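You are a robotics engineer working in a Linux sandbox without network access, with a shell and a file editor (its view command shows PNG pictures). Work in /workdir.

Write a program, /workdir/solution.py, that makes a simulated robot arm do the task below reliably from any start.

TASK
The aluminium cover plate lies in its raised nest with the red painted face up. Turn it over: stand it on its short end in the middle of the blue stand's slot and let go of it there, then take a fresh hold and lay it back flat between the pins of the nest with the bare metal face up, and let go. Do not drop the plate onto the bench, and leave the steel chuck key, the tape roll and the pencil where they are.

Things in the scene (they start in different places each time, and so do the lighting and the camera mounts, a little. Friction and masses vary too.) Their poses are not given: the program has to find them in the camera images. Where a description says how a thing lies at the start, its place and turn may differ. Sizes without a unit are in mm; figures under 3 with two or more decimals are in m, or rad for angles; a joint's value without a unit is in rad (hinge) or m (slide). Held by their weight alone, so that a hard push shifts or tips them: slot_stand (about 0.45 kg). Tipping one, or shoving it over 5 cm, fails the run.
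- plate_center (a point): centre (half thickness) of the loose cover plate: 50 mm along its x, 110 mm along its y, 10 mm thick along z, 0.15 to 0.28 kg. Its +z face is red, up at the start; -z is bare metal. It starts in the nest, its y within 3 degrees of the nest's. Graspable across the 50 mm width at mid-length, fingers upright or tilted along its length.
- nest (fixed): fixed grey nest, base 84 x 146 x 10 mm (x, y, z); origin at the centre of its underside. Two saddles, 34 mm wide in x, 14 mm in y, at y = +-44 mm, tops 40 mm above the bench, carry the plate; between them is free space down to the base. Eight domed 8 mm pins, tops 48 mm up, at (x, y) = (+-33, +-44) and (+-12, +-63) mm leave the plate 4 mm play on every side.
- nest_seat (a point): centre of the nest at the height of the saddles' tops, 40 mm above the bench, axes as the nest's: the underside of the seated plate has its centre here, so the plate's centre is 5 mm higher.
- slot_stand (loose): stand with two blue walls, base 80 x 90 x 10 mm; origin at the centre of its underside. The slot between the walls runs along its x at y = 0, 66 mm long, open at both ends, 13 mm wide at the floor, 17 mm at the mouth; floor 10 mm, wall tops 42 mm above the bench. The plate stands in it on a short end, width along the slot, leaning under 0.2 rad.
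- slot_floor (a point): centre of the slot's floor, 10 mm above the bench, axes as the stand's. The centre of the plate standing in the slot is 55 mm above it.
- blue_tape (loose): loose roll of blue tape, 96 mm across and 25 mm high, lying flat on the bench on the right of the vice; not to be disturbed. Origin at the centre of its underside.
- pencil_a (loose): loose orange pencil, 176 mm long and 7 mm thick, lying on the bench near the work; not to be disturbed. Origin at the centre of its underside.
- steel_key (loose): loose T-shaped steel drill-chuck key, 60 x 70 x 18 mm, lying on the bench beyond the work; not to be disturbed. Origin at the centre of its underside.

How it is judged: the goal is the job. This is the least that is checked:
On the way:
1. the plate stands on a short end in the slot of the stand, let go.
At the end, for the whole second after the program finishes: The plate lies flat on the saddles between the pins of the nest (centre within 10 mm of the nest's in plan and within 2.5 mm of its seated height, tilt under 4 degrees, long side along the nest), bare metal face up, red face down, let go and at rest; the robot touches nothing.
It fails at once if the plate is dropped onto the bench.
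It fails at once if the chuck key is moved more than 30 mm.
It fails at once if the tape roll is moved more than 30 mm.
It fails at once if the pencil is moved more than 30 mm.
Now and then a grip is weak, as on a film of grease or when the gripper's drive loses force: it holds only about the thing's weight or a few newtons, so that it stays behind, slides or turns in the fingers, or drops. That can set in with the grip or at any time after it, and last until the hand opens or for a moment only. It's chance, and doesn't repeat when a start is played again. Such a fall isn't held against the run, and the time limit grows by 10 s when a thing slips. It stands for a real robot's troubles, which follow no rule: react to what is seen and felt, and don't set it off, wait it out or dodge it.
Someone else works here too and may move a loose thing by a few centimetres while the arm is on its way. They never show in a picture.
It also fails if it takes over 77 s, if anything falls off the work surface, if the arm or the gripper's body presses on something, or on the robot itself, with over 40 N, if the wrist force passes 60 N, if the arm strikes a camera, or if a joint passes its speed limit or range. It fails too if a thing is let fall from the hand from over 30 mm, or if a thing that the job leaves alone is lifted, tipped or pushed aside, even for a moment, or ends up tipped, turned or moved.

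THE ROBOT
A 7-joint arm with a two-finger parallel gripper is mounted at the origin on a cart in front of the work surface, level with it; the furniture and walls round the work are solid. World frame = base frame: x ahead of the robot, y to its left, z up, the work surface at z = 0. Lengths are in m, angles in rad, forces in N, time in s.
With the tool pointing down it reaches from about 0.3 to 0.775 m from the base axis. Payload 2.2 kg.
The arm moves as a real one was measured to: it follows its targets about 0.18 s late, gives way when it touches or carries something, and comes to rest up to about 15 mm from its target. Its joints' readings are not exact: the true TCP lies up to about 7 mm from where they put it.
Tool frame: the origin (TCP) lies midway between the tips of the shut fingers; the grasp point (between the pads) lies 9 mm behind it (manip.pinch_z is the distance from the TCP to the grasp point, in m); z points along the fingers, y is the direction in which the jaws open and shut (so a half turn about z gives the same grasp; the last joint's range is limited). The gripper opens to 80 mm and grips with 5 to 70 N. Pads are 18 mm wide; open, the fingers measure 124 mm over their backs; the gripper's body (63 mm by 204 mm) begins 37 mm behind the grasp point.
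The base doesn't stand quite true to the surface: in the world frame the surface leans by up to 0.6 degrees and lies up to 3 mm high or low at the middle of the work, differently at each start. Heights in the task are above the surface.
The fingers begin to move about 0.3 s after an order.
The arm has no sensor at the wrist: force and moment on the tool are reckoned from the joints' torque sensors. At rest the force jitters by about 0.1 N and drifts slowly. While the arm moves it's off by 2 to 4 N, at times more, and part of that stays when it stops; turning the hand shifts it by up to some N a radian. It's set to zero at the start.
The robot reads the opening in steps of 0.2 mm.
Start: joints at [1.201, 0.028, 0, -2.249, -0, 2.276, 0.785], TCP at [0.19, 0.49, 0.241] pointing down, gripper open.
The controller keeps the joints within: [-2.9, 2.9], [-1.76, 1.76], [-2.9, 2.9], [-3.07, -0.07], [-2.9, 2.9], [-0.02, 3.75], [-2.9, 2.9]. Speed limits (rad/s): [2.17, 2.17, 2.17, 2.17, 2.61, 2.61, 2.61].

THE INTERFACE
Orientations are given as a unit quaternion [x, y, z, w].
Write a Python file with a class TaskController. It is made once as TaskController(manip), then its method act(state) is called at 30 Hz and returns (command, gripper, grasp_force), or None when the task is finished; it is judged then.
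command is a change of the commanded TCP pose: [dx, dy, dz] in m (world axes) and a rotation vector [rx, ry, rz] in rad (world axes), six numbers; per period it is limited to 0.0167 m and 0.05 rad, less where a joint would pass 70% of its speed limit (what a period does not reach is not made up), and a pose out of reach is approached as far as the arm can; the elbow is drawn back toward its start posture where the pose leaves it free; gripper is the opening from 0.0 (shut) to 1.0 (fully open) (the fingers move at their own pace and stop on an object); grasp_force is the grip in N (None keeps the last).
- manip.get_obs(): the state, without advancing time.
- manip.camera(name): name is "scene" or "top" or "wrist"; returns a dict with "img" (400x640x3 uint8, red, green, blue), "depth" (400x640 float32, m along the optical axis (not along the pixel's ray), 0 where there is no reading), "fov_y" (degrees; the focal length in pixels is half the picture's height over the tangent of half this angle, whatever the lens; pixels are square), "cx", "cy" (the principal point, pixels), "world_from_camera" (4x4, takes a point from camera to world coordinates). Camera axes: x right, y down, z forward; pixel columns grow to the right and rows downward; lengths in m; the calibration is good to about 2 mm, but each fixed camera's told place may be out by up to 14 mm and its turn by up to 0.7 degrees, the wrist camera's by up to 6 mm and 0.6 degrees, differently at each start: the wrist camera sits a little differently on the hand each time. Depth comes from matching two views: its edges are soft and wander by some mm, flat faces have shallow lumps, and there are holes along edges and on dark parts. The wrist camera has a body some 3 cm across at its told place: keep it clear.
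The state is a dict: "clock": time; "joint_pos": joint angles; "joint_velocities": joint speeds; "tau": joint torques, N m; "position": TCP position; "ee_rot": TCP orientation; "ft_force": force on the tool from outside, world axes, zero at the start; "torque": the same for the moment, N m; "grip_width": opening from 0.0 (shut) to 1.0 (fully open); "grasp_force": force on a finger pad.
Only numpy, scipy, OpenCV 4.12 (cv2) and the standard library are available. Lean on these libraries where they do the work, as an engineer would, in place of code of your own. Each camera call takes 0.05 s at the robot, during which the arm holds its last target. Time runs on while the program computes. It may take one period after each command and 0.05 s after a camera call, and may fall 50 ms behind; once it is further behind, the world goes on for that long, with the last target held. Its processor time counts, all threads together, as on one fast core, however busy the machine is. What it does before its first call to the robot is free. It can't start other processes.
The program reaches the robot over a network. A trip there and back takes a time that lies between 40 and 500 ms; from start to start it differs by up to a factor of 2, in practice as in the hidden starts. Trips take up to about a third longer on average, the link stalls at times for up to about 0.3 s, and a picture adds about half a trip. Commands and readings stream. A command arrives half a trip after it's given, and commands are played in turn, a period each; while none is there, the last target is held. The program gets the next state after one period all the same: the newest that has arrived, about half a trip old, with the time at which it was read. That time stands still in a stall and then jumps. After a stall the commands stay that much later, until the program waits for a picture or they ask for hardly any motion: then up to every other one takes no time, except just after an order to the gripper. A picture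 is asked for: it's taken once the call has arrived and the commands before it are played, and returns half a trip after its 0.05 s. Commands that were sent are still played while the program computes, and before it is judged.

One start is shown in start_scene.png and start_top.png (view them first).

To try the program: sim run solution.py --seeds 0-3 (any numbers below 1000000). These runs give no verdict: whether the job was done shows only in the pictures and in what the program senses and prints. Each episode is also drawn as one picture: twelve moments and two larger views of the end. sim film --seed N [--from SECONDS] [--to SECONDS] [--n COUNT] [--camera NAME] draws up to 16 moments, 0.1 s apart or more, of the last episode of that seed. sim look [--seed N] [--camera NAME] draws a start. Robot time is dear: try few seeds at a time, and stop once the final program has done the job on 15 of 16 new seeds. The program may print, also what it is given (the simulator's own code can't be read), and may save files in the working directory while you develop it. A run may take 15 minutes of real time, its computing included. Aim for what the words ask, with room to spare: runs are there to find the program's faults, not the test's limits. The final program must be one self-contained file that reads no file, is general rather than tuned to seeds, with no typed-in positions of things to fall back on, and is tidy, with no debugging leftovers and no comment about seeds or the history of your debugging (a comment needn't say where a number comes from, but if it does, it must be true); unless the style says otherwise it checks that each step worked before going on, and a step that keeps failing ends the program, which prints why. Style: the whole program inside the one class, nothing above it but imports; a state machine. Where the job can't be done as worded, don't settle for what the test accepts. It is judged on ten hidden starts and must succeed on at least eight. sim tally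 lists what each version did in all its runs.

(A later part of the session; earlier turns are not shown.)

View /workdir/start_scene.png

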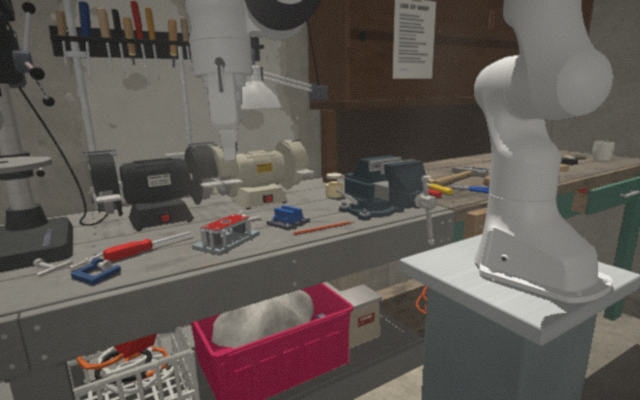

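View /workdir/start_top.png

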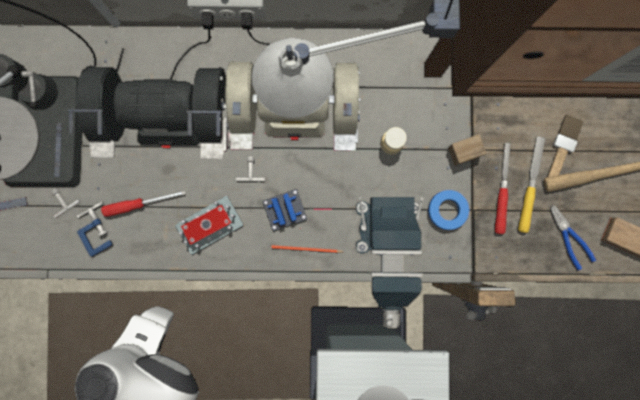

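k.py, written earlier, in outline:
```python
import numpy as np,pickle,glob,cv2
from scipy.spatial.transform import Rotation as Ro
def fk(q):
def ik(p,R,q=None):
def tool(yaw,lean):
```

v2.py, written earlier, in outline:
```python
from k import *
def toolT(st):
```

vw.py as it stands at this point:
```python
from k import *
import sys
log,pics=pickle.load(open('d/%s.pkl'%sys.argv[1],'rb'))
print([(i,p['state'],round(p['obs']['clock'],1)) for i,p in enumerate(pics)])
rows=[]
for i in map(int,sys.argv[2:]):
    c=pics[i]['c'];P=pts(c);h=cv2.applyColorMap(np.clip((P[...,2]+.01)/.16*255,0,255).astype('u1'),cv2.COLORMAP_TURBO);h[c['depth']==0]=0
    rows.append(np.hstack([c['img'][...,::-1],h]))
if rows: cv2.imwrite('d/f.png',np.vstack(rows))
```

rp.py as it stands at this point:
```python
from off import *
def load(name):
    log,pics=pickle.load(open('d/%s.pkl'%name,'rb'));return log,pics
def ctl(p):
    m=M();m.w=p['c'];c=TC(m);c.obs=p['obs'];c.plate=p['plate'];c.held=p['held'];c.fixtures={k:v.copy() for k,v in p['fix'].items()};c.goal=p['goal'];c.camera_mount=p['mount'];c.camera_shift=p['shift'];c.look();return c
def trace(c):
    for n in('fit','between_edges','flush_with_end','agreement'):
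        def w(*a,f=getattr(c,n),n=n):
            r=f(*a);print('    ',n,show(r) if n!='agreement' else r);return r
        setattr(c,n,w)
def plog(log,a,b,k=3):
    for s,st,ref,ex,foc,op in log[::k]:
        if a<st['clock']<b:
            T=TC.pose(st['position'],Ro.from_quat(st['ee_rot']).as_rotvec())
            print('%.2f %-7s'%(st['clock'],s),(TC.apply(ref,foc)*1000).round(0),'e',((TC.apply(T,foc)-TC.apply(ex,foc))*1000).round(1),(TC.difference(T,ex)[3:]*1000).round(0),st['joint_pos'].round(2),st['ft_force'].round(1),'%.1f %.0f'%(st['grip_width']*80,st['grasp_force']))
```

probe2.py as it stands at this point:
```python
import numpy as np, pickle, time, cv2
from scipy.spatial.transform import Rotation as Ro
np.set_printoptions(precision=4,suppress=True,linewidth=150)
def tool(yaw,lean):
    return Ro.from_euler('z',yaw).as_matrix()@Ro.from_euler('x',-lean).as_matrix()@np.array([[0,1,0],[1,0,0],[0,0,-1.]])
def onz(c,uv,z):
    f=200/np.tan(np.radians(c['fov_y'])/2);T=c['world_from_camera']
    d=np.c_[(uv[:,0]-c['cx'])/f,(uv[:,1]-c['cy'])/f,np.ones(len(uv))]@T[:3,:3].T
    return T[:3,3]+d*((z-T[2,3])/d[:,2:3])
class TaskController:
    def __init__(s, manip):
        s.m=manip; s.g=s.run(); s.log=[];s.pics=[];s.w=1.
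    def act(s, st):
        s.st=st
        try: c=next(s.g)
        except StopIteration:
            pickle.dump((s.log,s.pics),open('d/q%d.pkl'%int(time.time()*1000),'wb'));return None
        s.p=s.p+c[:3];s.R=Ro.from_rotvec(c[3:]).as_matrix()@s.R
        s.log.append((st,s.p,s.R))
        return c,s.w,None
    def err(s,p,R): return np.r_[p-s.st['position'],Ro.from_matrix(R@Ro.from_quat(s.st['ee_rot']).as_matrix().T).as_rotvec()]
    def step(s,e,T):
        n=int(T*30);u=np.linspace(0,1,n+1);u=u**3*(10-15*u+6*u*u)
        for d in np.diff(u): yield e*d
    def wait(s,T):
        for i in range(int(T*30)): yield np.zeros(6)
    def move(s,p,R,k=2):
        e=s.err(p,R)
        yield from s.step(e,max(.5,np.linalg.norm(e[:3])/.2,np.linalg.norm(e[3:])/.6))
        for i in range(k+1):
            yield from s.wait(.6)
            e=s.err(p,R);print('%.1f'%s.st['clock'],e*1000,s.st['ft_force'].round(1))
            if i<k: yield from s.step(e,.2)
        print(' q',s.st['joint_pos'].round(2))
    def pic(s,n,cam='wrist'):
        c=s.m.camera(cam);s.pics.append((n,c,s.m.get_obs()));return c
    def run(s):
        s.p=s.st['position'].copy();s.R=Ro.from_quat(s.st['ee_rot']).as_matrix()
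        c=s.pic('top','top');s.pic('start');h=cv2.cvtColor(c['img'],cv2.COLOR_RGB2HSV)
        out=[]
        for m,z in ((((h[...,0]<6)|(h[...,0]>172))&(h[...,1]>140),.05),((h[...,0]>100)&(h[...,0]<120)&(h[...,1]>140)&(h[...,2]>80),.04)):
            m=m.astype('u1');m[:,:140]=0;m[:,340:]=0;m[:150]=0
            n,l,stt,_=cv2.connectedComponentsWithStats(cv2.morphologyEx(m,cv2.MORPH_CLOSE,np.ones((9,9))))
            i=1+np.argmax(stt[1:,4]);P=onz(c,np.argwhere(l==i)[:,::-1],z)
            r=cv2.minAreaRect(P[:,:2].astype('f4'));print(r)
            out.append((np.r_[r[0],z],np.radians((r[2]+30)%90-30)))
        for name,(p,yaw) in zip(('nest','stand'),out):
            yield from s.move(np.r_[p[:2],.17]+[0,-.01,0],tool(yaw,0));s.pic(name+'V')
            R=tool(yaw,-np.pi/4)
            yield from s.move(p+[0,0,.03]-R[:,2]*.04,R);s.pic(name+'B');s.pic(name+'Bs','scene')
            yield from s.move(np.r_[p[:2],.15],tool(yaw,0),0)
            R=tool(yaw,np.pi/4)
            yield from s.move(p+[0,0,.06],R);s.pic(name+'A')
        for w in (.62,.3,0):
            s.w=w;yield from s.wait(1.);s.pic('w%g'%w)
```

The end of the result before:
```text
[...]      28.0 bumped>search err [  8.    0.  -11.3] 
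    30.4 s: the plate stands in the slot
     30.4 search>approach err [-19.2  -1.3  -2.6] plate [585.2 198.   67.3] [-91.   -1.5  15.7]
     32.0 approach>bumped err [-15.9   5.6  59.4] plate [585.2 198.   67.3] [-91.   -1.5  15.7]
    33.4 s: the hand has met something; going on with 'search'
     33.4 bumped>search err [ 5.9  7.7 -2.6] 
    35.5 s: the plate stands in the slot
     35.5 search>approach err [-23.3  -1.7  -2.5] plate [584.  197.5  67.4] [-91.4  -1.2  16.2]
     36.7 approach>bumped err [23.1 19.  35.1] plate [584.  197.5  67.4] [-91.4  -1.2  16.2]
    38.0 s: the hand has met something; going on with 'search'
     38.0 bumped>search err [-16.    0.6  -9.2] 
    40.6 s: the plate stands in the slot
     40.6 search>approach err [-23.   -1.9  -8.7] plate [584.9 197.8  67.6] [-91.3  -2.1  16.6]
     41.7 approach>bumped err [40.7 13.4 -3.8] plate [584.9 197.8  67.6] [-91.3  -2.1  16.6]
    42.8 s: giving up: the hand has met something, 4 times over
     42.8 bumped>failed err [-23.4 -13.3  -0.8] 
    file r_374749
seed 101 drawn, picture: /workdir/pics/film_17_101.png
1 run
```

```bash
cd /workdir; python3 - <<'E'
s=open('/workdir/probe2.py').read()
a=s.index("        c=s.pic('top','top')")
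s=s[:a]+'''        c=s.pic('scene','scene');T=c['world_from_camera'];p=np.array([0.0,.48,.16]);d=p-T[:3,3];h=np.arctan2(d[1],d[0])
        yield from s.move(p,tool(h,0),0);s.pic('end','scene');s.pic('endt','top')
        yield from s.move(p,tool(h+np.pi/2,0),0);s.pic('side','scene')
'''
open('/workdir/probe4.py','w').write(s.replace("d/q%d","d/h%d"))
E
sim run probe4.py --seeds 5 | head -3; python3 - <<'E'
from k import *
from v2 import *
log,pics=pickle.load(open(sorted(glob.glob('d/h1*.pkl'))[-1],'rb'));D={n:(c,st) for n,c,st in pics}
r=[]
for n,ax in(('end',0),('side',1)):
    c,st=D[n];T=toolT(st);f=200/np.tan(np.radians(c['fov_y'])/2)
    b,a=np.mgrid[300:-30:-.4,-130:130:.4]/1000
    L=np.zeros(a.shape+(3,));L[...,ax]=a;L[...,2]=-b-.0088
    Q=(L@T[:3,:3].T+T[:3,3]-c['world_from_camera'][:3,3])@c['world_from_camera'][:3,:3]
    im=cv2.remap(c['img'][...,::-1],(Q[...,0]/Q[...,2]*f+c['cx']).astype('f4'),(Q[...,1]/Q[...,2]*f+c['cy']).astype('f4'),cv2.INTER_CUBIC)
    for g in range(-120,130,20): cv2.line(im,(int((g+130)/.4),0),(int((g+130)/.4),900),(0,200,0));cv2.putText(im,str(g),(int((g+130)/.4),12),0,.35,(0,255,255))
    for g in range(-20,300,20): cv2.line(im,(0,int((300-g)/.4)),(900,int((300-g)/.4)),(0,200,0));cv2.putText(im,str(g),(0,int((300-g)/.4)),0,.35,(0,255,255))
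    r.append(im)
cv2.imwrite('d/f1.png',np.hstack(r))
E
sim film --seed 101 --from 25 --to 42 --n 12 --camera top; python3 vw.py r_377197 2 3 4
```

View /workdir/d/f1.png

View /workdir/d/f.png

```text
seed 5: ran (7.32 s)
  peaks (forces smoothed over 0.04 s; joint_speed as a share of its limit): {'wrist_N': 2.06, 'joint_speed': 0.41}
  printed:
picture: /workdir/pics/part_0_101.png
[(0, 'locate', 0.0), (1, 'locate', 0.0), (2, 'survey', 2.9), (3, 'approach', 5.7), (4, 'search', 12.8), (5, 'approach', 15.5), (6, 'lift', 20.5)]
```

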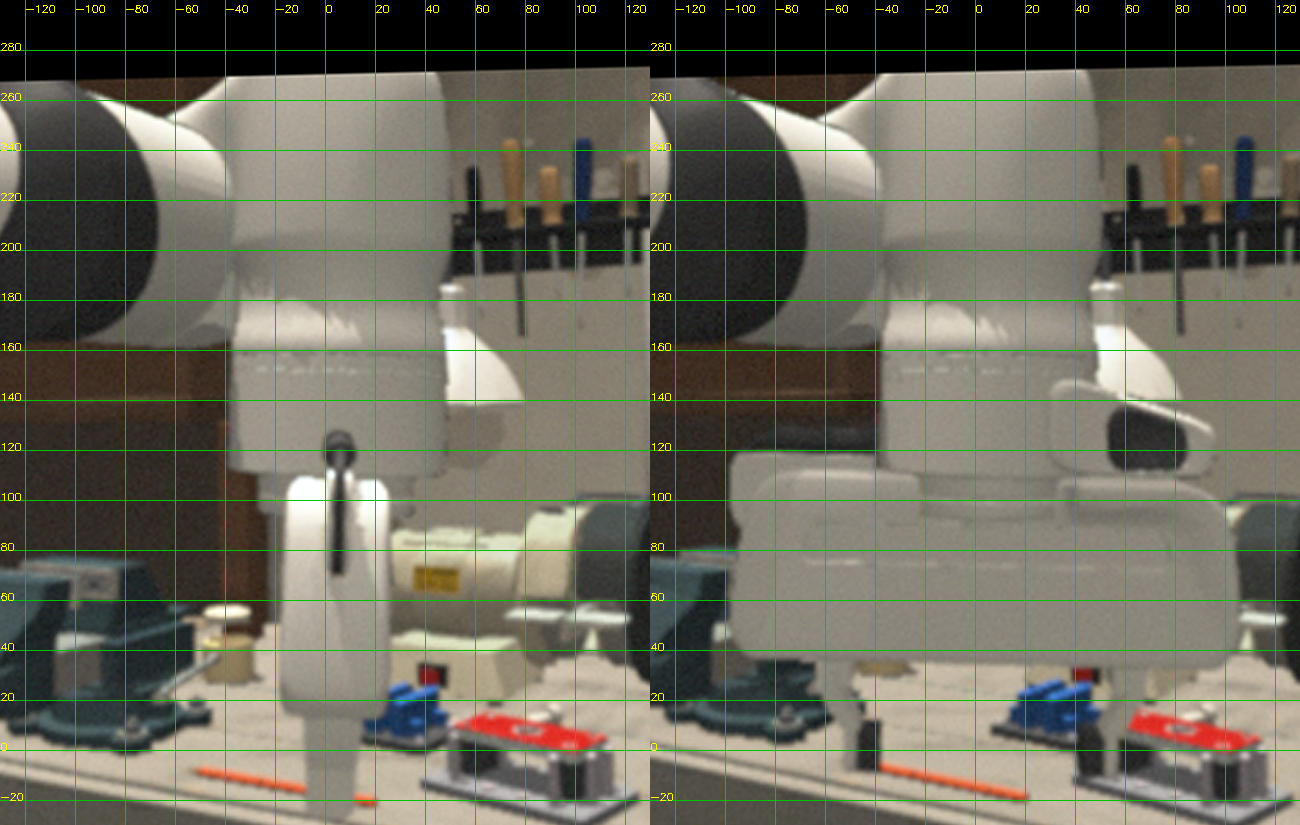

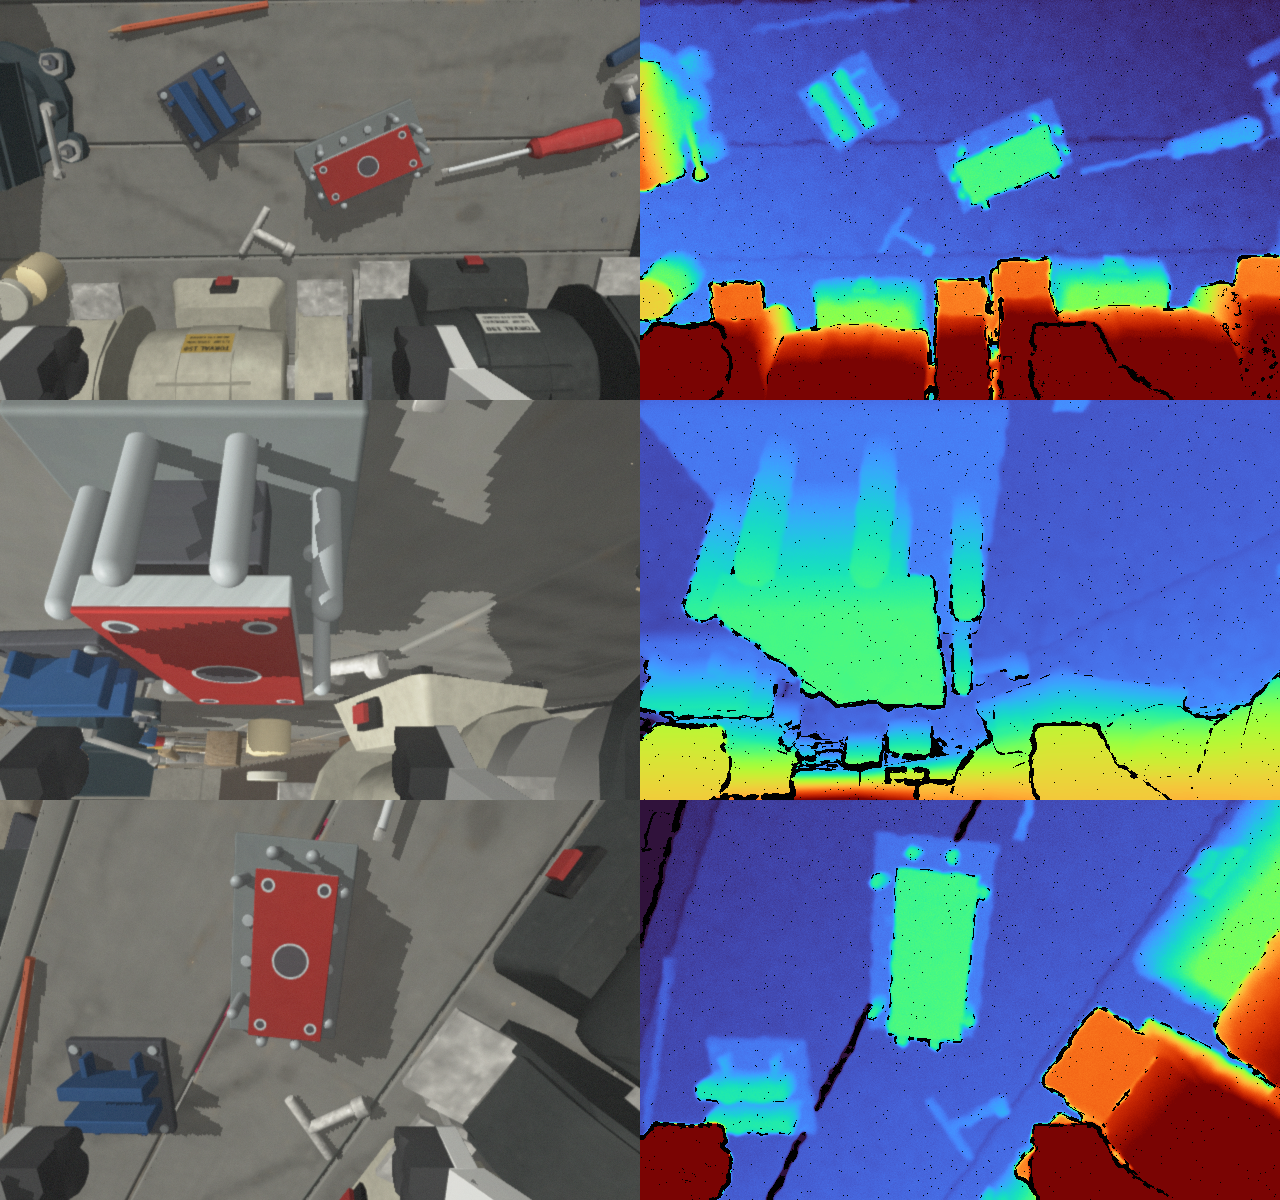

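View /workdir/pics/part_0_101.png

```bash
cd /workdir; python3 vw.py r_377197 6 >/dev/null; python3 - <<'E'
from rp import *
from v2 import scat
log,pics=load('r_374749');print([(i,p['state']) for i,p in enumerate(pics)])
p=pics[9];c=ctl(p);C=p['clutter']
r=[scat(-C[:,1]*1000,C[:,0]*1000,(-500,20,330),640,cv2.applyColorMap(np.clip(C[:,2]*1000,0,255).astype('u1'),cv2.COLORMAP_TURBO)[:,0])]
r[0]=cv2.erode(np.where((r[0]==200).all(-1,keepdims=True),255,r[0]).astype('u1'),np.ones((4,4)))
def dist(T):
    L=c.apply(np.linalg.inv(T),C);d=[c.clearance(T,C[i:i+1]) for i in range(len(C))];i=np.argmin(d);return round(d[i]*1000),C[i].round(3),L[i].round(3)
for a in (26.7,26.9,31.8,36.6,41.6):
    s,st,*_=min(log,key=lambda l:abs(l[1]['clock']-a));T=TC.pose(st['position'],Ro.from_quat(st['ee_rot']).as_rotvec());print(a,s,show(T),st['ft_force'].round(),st['joint_pos'].round(2),dist(T))
r.append(np.vstack([pics[8]['c']['img'][...,::-1],np.zeros((240,640,3),'u1')]))
cv2.imwrite('d/f.png',np.vstack([cv2.imread('d/f.png'),np.hstack(r)]))
plog(log,25.2,27.4,3)
log,pics=load('r_392391');plog(log,55.5,59.9,3)
log,pics=load('r_377197');plog(log,9.2,10.6,2)
E
```

View /workdir/d/f.png

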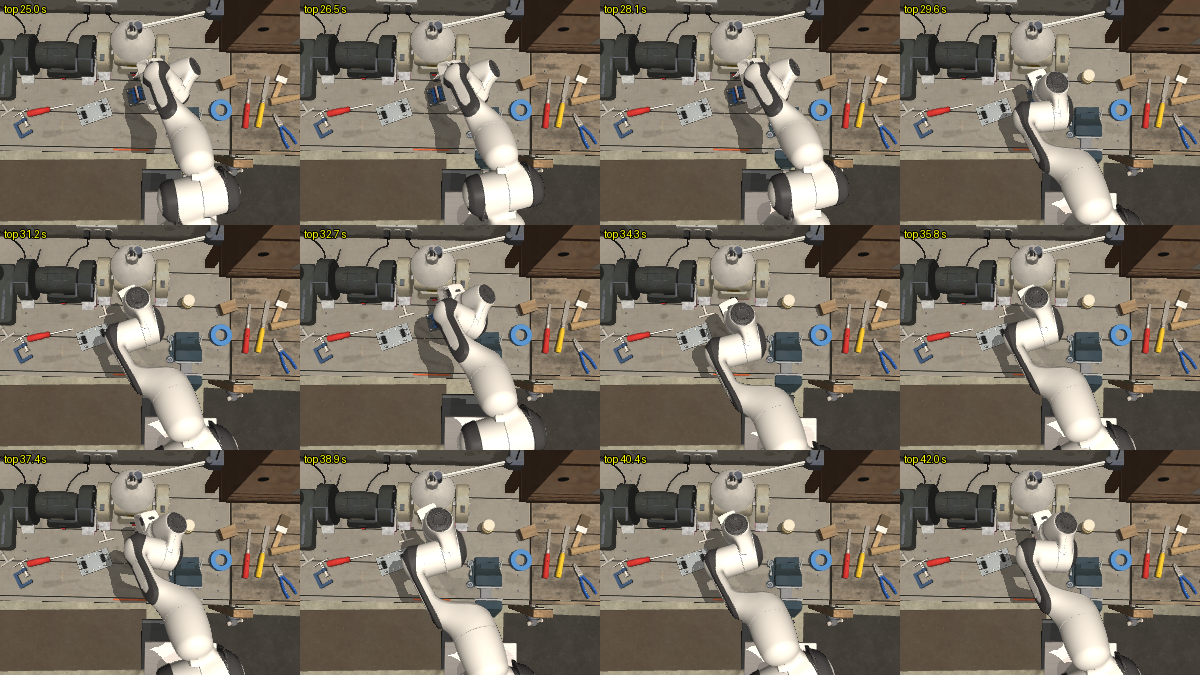

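```text
[(0, 'locate'), (1, 'locate'), (2, 'survey'), (3, 'approach'), (4, 'lift'), (5, 'carry'), (6, 'align'), (7, 'release'), (8, 'approach'), (9, 'search'), (10, 'search'), (11, 'search')]
26.7 grip [580.8 198.   97.6] rot [179.1 -45.4 106.3] [-4.  0.  3.] [-0.04  0.62  0.19 -1.86  0.84  2.15 -1.53] (-5, array([0.692, 0.161, 0.128]), array([-0.025,  0.097, -0.068]))
26.9 grip [578.9 200.1  87.6] rot [179.6 -45.3 106. ] [-8. -2. 10.] [-0.04  0.64  0.21 -1.86  0.83  2.17 -1.53] (-6, array([0.689, 0.16 , 0.119]), array([-0.026,  0.095, -0.071]))
31.8 approach [553.9 205.  219.8] rot [179.4 -10.1 114.4] [-3.  1.  2.] [ 0.18  0.25  0.13 -2.02  0.18  2.24 -1.01] (9, array([0.674, 0.207, 0.309]), array([-0.032,  0.111, -0.096]))
36.6 approach [557.1 207.  220.3] rot [-179.7   -6.6  116.1] [-9.  2.  0.] [ 0.27  0.26  0.06 -1.99  0.12  2.23 -0.99] (7, array([0.674, 0.214, 0.309]), array([-0.034,  0.108, -0.094]))
41.6 approach [558.7 197.4 213.5] rot [-177.4   -1.7  117.7] [-23.  -4.  -6.] [ 0.31  0.28  0.02 -1.98  0.02  2.2  -0.95] (6, array([0.674, 0.214, 0.309]), array([-0.036,  0.106, -0.101]))
25.26 approach [585. 193. 132.] e [-2.4  3.   5.3] [-3. -2.  2.] [ 0.04  0.54  0.09 -1.86  0.88  2.06 -1.53] [-3.4 -0.4  2.4] 80.0 0
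25.65 grip    [585. 193. 132.] e [-2.7  0.5  3.6] [4. 1. 2.] [ 0.01  0.55  0.12 -1.86  0.87  2.06 -1.53] [-2.8 -0.5  3.9] 80.0 0
25.71 grip    [585. 193. 130.] e [-2.8  0.5  3.4] [4. 1. 2.] [ 0.01  0.55  0.12 -1.86  0.86  2.06 -1.53] [-2.7 -0.6  3.6] 80.0 0
25.84 grip    [584. 194. 125.] e [-2.8  0.7  3.3] [5. 1. 2.] [ 0.    0.55  0.12 -1.86  0.86  2.06 -1.53] [-2.6 -0.5  3.4] 80.0 0
25.91 grip    [584. 195. 119.] e [-2.7  0.9  3.2] [4. 0. 3.] [ 0.    0.55  0.13 -1.86  0.86  2.07 -1.53] [-3.1 -0.5  3.8] 80.0 0
26.04 grip    [583. 196. 113.] e [-2.5  1.4  1.9] [ 3. -2.  4.] [-0.    0.56  0.14 -1.86  0.86  2.07 -1.53] [-2.6  0.4  4.2] 80.0 0
26.14 grip    [583. 196. 107.] e [-2.2  1.5  0.2] [ 1. -3.  4.] [-0.01  0.56  0.15 -1.86  0.85  2.08 -1.53] [-3.4 -1.4  2.9] 80.0 0
26.23 grip    [582. 197. 102.] e [-2.   1.2 -0.4] [-1. -3.  3.] [-0.01  0.57  0.15 -1.86  0.85  2.09 -1.53] [-4.6 -1.5  3.2] 80.0 0
26.32 grip    [582. 198.  96.] e [-1.8  0.7  0.2] [-2. -1.  2.] [-0.02  0.58  0.16 -1.86  0.85  2.1  -1.53] [-3.3 -0.2  3.3] 80.0 0
26.44 grip    [581. 199.  90.] e [-1.8  0.4 -0.1] [-2.  2.  1.] [-0.02  0.59  0.17 -1.86  0.85  2.12 -1.53] [-3.1 -0.8  2.8] 80.0 0
26.53 grip    [581. 200.  84.] e [-1.6  0.2  0.2] [-3.  3.  0.] [-0.03  0.6   0.18 -1.86  0.84  2.13 -1.53] [-0.8  0.1  4.2] 80.0 0
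26.64 grip    [580. 201.  78.] e [-1.4  0.1 -0.1] [-4.  4. -1.] [-0.03  0.62  0.18 -1.86  0.84  2.14 -1.53] [-2.2  0.7  2.7] 80.0 0
26.74 grip    [580. 202.  72.] e [-1.1  0.1  0.1] [-4.  5. -1.] [-0.04  0.63  0.19 -1.86  0.84  2.15 -1.53] [-3.1 -0.3  3.3] 80.0 0
26.84 grip    [579. 202.  69.] e [-1.1  0.1  0.4] [-5.  6. -2.] [-0.04  0.64  0.2  -1.86  0.83  2.17 -1.53] [-9.2 -1.5  7.7] 80.0 0
26.93 grip    [579. 202.  67.] e [-2.3  0.7  1.3] [-2. 10.  3.] [-0.04  0.64  0.21 -1.86  0.83  2.17 -1.53] [-8.2 -2.8 10. ] 80.0 0
27.04 bumped  [579. 202.  67.] e [-3.1  1.4  1.1] [-1. 10.  8.] [-0.05  0.65  0.21 -1.86  0.83  2.17 -1.53] [-15.3  -3.2  12.2] 80.0 0
27.14 bumped  [579. 202.  70.] e [-3.3  1.5  0.5] [-1.  9. 10.] [-0.06  0.65  0.22 -1.86  0.82  2.17 -1.53] [-15.9  -2.8  12.6] 80.0 0
27.25 bumped  [580. 201.  79.] e [-3.4  1.5  0.1] [-1.  7. 12.] [-0.06  0.65  0.23 -1.86  0.82  2.18 -1.53] [-15.2  -2.9  14.2] 80.0 0
27.35 bumped  [581. 200.  92.] e [-2.8  0.6  5.6] [ 1.  5. 15.] [-0.07  0.65  0.23 -1.86  0.81  2.18 -1.53] [-15.5  -3.4  14.4] 80.0 0
55.58 align   [449. 407.  71.] e [ 1.1  1.8 -3. ] [ -2. -15. -10.] [ 1.14  0.85 -0.24 -1.55 -0.53  1.84  0.11] [ 0.7 -1.5 -2.6] 49.2 60
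55.67 lower   [449. 407.  71.] e [ 1.1  1.5 -3.2] [ -3. -14.  -9.] [ 1.14  0.85 -0.24 -1.55 -0.53  1.85  0.11] [ 0.8 -1.3 -2.3] 49.2 60
56.15 lower   [449. 406.  69.] e [ 0.8  0.6 -1.5] [ -3. -10.  -6.] [ 1.15  0.85 -0.25 -1.56 -0.52  1.85  0.1 ] [ 0.4 -1.8 -2.1] 49.2 60
56.25 lower   [448. 406.  66.] e [ 0.8  0.6 -0.8] [ -3. -10.  -5.] [ 1.15  0.85 -0.25 -1.56 -0.52  1.85  0.1 ] [ 0.8 -1.8 -1.9] 49.2 60
56.33 lower   [448. 406.  63.] e [ 0.9  0.5 -0.3] [ -2. -10.  -5.] [ 1.15  0.85 -0.25 -1.56 -0.52  1.85  0.1 ] [ 0.8 -1.8 -2.5] 49.2 60
56.46 lower   [448. 406.  63.] e [ 0.7  0.4 -0.1] [-2. -9. -5.] [ 1.15  0.85 -0.25 -1.56 -0.52  1.85  0.1 ] [ 0.8 -1.  -2.8] 49.2 60
56.56 lower   [448. 406.  63.] e [ 0.1  0.2 -0.4] [-1. -7. -5.] [ 1.15  0.85 -0.25 -1.57 -0.52  1.85  0.1 ] [ 0.6 -0.9 -3.5] 49.2 60
56.65 lower   [448. 406.  63.] e [-0.7 -0.1 -0.3] [ 1. -5. -5.] [ 1.15  0.85 -0.25 -1.57 -0.52  1.86  0.1 ] [ 2.  -2.  -3.3] 49.2 60
56.70 lower   [448. 406.  63.] e [-1.  -0.4  0.4] [ 1. -4. -4.] [ 1.15  0.85 -0.25 -1.57 -0.52  1.86  0.1 ] [ 1.8 -2.4 -1.8] 49.2 60
56.70 lower   [448. 406.  63.] e [-1.  -0.4  0.4] [ 1. -4. -4.] [ 1.15  0.85 -0.25 -1.57 -0.52  1.86  0.1 ] [ 1.8 -2.4 -1.8] 49.2 60
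56.96 lower   [448. 406.  63.] e [-1.7 -1.   0.1] [ 2. -3. -3.] [ 1.16  0.85 -0.26 -1.58 -0.51  1.86  0.1 ] [-0.3 -3.3 -1.9] 49.2 60
57.02 lower   [448. 406.  63.] e [-1.7 -1.   0.5] [ 2. -2. -3.] [ 1.16  0.85 -0.26 -1.58 -0.51  1.86  0.1 ] [-0.2 -2.8 -1.6] 49.2 60
57.15 lower   [448. 406.  63.] e [-1.4 -1.   1.3] [ 2. -2. -3.] [ 1.16  0.85 -0.26 -1.58 -0.51  1.87  0.1 ] [ 0.1 -2.8 -1.8] 49.2 60
57.22 lower   [448. 406.  63.] e [-1.3 -1.   1.8] [ 2. -2. -3.] [ 1.16  0.85 -0.26 -1.58 -0.51  1.87  0.1 ] [ 0.5 -2.3 -1.8] 49.2 60
57.22 lower   [448. 406.  63.] e [-1.2 -1.   2. ] [ 2. -2. -3.] [ 1.16  0.85 -0.26 -1.58 -0.51  1.87  0.1 ] [ 0.5 -2.3 -1.8] 49.2 60
57.44 lower   [448. 406.  63.] e [-1.  -1.   2.4] [ 2. -1. -2.] [ 1.16  0.85 -0.26 -1.58 -0.51  1.87  0.09] [ 1.  -2.2 -2.3] 49.2 60
57.55 lower   [448. 406.  63.] e [-0.8 -1.   2.6] [ 3. -0. -2.] [ 1.16  0.85 -0.26 -1.58 -0.51  1.87  0.09] [ 0.9 -1.3 -2.7] 49.2 60
57.66 lower   [448. 406.  63.] e [-0.8 -1.   2.8] [ 3.  0. -2.] [ 1.17  0.85 -0.27 -1.58 -0.51  1.87  0.09] [ 0.6 -1.3 -3.1] 49.2 60
57.76 lower   [448. 406.  63.] e [-0.8 -0.9  2.9] [ 3.  1. -2.] [ 1.17  0.85 -0.27 -1.58 -0.5   1.87  0.09] [ 0.6 -0.9 -2.9] 49.2 60
57.83 lower   [448. 406.  63.] e [-0.8 -0.8  2.9] [ 3.  1. -2.] [ 1.17  0.85 -0.27 -1.58 -0.5   1.87  0.09] [ 0.9 -0.7 -3.1] 49.2 60
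57.96 lower   [448. 406.  63.] e [-0.8 -0.7  2.9] [ 4.  1. -1.] [ 1.17  0.85 -0.27 -1.58 -0.5   1.87  0.09] [ 0.8 -1.1 -2.5] 49.2 60
58.06 lower   [448. 406.  63.] e [-0.8 -0.7  2.7] [ 4.  2. -1.] [ 1.17  0.85 -0.27 -1.58 -0.5   1.87  0.09] [ 1.  -1.2 -2.1] 49.2 60
58.14 lower   [448. 406.  63.] e [-0.9 -0.8  2.4] [ 3.  2. -1.] [ 1.17  0.85 -0.27 -1.58 -0.5   1.87  0.08] [ 1.7 -1.1 -2. ] 49.2 60
58.26 lower   [448. 406.  63.] e [-0.9 -0.8  1.8] [ 3.  2. -1.] [ 1.17  0.85 -0.27 -1.58 -0.5   1.87  0.08] [ 1.6 -1.4 -1.4] 49.2 60
58.35 lower   [448. 406.  63.] e [-1.  -0.9  1.3] [ 3.  2. -1.] [ 1.17  0.85 -0.27 -1.58 -0.5   1.87  0.08] [ 1.4 -1.7 -1.2] 49.2 60
58.42 lower   [448. 406.  61.] e [-1.  -1.   0.9] [ 2.  2. -1.] [ 1.17  0.85 -0.28 -1.58 -0.5   1.87  0.08] [ 1.7 -1.7 -0.9] 49.2 60
58.56 lower   [448. 406.  59.] e [-1.  -1.2  0.2] [ 2.  2. -0.] [ 1.17  0.85 -0.28 -1.58 -0.5   1.87  0.08] [ 1.7 -0.5 -1.2] 49.2 60
58.66 lower   [448. 406.  57.] e [-1.  -1.3 -0. ] [ 2.  2. -0.] [ 1.17  0.85 -0.28 -1.58 -0.5   1.87  0.08] [ 1.1 -1.  -1.7] 49.2 60
58.76 lower   [448. 406.  54.] e [-1.  -1.3 -0. ] [ 1.  2. -0.] [ 1.18  0.85 -0.28 -1.58 -0.5   1.87  0.08] [ 0.7 -0.8 -1.3] 49.2 60
58.86 lower   [448. 406.  52.] e [-1.  -1.4 -0. ] [ 1.  2. -0.] [ 1.18  0.86 -0.28 -1.58 -0.49  1.87  0.08] [ 0.5 -0.8 -1.3] 49.2 60
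58.96 lower   [448. 406.  49.] e [-1.1 -1.4  0. ] [ 1.  2. -0.] [ 1.18  0.86 -0.28 -1.58 -0.49  1.88  0.08] [ 0.2 -1.1 -1.6] 49.2 60
59.02 lower   [448. 406.  47.] e [-1.2 -1.5  0.1] [1. 3. 0.] [ 1.18  0.86 -0.28 -1.58 -0.49  1.88  0.08] [ 0.2 -0.7 -1.9] 49.2 60
59.11 lower   [448. 406.  45.] e [-1.4 -1.7 -0.3] [1. 4. 1.] [ 1.18  0.86 -0.28 -1.58 -0.49  1.88  0.08] [ 0.2  0.1 -1.6] 49.2 60
59.26 lower   [448. 406.  42.] e [-1.7 -2.3  0.2] [1. 5. 2.] [ 1.18  0.87 -0.28 -1.58 -0.49  1.89  0.08] [ 0.5 -1.2 -1.4] 49.2 60
59.36 lower   [448. 406.  41.] e [-2.  -2.8 -0.1] [0. 7. 3.] [ 1.18  0.87 -0.28 -1.58 -0.49  1.89  0.08] [ 1.9 -0.9 -0.4] 49.2 60
59.47 lower   [448. 406.  41.] e [-2.2 -3.3  0.3] [-1.  8.  4.] [ 1.18  0.88 -0.28 -1.58 -0.49  1.89  0.08] [-0.2  1.3  1. ] 49.2 60
59.56 lower   [448. 406.  49.] e [-2.2 -3.2  0.2] [-2.  7.  5.] [ 1.18  0.88 -0.29 -1.58 -0.49  1.89  0.08] [-1.  -0.7  2. ] 49.2 60
59.66 lower   [448. 406.  49.] e [-2.3 -3.3  0. ] [-2.  6.  5.] [ 1.18  0.88 -0.29 -1.58 -0.49  1.89  0.08] [-0.4 -0.   2.5] 49.2 60
59.76 lower   [448. 406.  49.] e [-2.3 -3.2  1.7] [-3.  6.  5.] [ 1.18  0.88 -0.29 -1.58 -0.49  1.89  0.08] [-0.5 -0.5  3.9] 49.2 60
59.84 release [448. 406.  49.] e [-2.3 -3.2  0.8] [-3.  5.  5.] [ 1.18  0.88 -0.29 -1.58 -0.49  1.89  0.08] [-1.1 -1.1  4.1] 49.2 60
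9.23 grip    [519. 398.  40.] e [ 0.7 -0.2 -1.6] [-3. -3.  1.] [ 1.13  0.99 -0.36 -1.44 -0.5   1.96 -0.04] [ 1.  -1.2  3.3] 71.5 0
9.32 grip    [519. 398.  40.] e [ 0.7 -0.1 -1.5] [-3. -3.  1.] [ 1.13  0.99 -0.36 -1.44 -0.5   1.96 -0.04] [ 0.8 -1.6  3.2] 63.5 0
9.38 grip    [519. 398.  40.] e [ 0.7 -0.1 -1.4] [-3. -3.  1.] [ 1.13  0.99 -0.36 -1.44 -0.5   1.96 -0.04] [ 0.9 -1.2  3.3] 57.0 0
9.41 grip    [519. 398.  40.] e [ 0.7 -0.1 -1.4] [-3. -3.  1.] [ 1.13  0.99 -0.36 -1.44 -0.5   1.96 -0.04] [ 1.  -1.3  3.2] 54.6 0
9.51 lift    [519. 398.  40.] e [ 0.6 -0.1 -1.4] [-4. -4.  1.] [ 1.13  0.99 -0.36 -1.44 -0.5   1.96 -0.04] [ 0.9 -1.3  3.1] 49.2 60
9.55 lift    [519. 398.  41.] e [ 0.6 -0.1 -1.4] [-4. -4.  2.] [ 1.13  0.99 -0.36 -1.44 -0.5   1.96 -0.04] [ 0.6 -1.1  3.3] 49.2 60
9.62 lift    [519. 398.  43.] e [ 0.6 -0.1 -1.4] [-4. -4.  2.] [ 1.13  0.99 -0.36 -1.44 -0.5   1.96 -0.04] [ 0.6 -1.3  3.1] 49.2 60
9.72 lift    [519. 398.  48.] e [ 0.6 -0.1 -1.4] [-4. -4.  2.] [ 1.13  0.99 -0.36 -1.44 -0.5   1.96 -0.04] [ 0.5 -1.4  3.1] 49.7 9
9.78 lift    [519. 398.  54.] e [ 0.6 -0.1 -1.4] [-4. -4.  2.] [ 1.13  0.99 -0.36 -1.44 -0.5   1.96 -0.04] [ 0.6 -1.5  2.9] 49.7 6
9.84 lift    [519. 398.  62.] e [ 0.6 -0.1 -1.4] [-4. -4.  2.] [ 1.13  0.99 -0.36 -1.44 -0.5   1.96 -0.04] [ 0.6 -1.4  2.9] 49.7 6
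9.90 lift    [519. 398.  70.] e [ 0.6 -0.1 -1.4] [-4. -4.  2.] [ 1.13  0.99 -0.36 -1.44 -0.5   1.96 -0.04] [ 0.7 -1.4  2.9] 49.7 6
9.95 lift    [519. 398.  78.] e [ 0.6 -0.1 -1.4] [-4. -4.  2.] [ 1.13  0.99 -0.36 -1.44 -0.5   1.96 -0.04] [ 0.5 -1.4  2.9] 49.7 6
10.02 lift    [519. 398.  85.] e [ 0.6 -0.1 -1.3] [-4. -4.  2.] [ 1.13  0.99 -0.36 -1.44 -0.5   1.96 -0.04] [ 0.5 -1.3  2.9] 49.7 6
10.11 lift    [519. 398.  93.] e [ 0.6 -0.1 -0.7] [-3. -4.  2.] [ 1.13  0.99 -0.36 -1.44 -0.5   1.96 -0.04] [ 0.5 -1.4  2.2] 49.7 6
10.18 lift    [519. 398. 101.] e [ 0.6  0.  -0. ] [-2. -5.  1.] [ 1.13  0.98 -0.36 -1.44 -0.5   1.96 -0.04] [ 0.2 -2.7  0.3] 49.7 6
10.24 lift    [519. 398. 108.] e [ 0.9  0.4 -0.5] [ 0. -7.  1.] [ 1.13  0.98 -0.37 -1.45 -0.5   1.96 -0.04] [-0.  -3.9 -0.5] 49.7 6
10.30 lift    [519. 398. 114.] e [ 1.2  1.  -0.6] [  4. -10.   1.] [ 1.14  0.97 -0.37 -1.45 -0.5   1.96 -0.04] [ 1.4 -1.9 -1.3] 49.7 6
10.35 lift    [519. 398. 117.] e [1.7 1.6 1.4] [  7. -13.  -0.] [ 1.14  0.96 -0.37 -1.45 -0.5   1.96 -0.04] [ 1.6 -0.8 -0.7] 49.5 6
10.45 lost    [519. 398. 117.] e [2.3 2.7 0.7] [ 13. -20.  -4.] [ 1.14  0.94 -0.37 -1.46 -0.5   1.95 -0.04] [ 0.2 -2.6 -0.7] 35.2 0
10.50 lost    [519. 398. 117.] e [2.9 3.4 0.5] [ 15. -24.  -5.] [ 1.14  0.92 -0.37 -1.47 -0.5   1.95 -0.04] [ 1.8 -1.2  0.3] 25.2 0
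10.58 lost    [519. 398. 117.] e [3.3 4.2 1.1] [ 20. -30.  -9.] [ 1.15  0.9  -0.38 -1.47 -0.51  1.94 -0.04] [ 1.3 -2.7  0.4] 8.7 0
```

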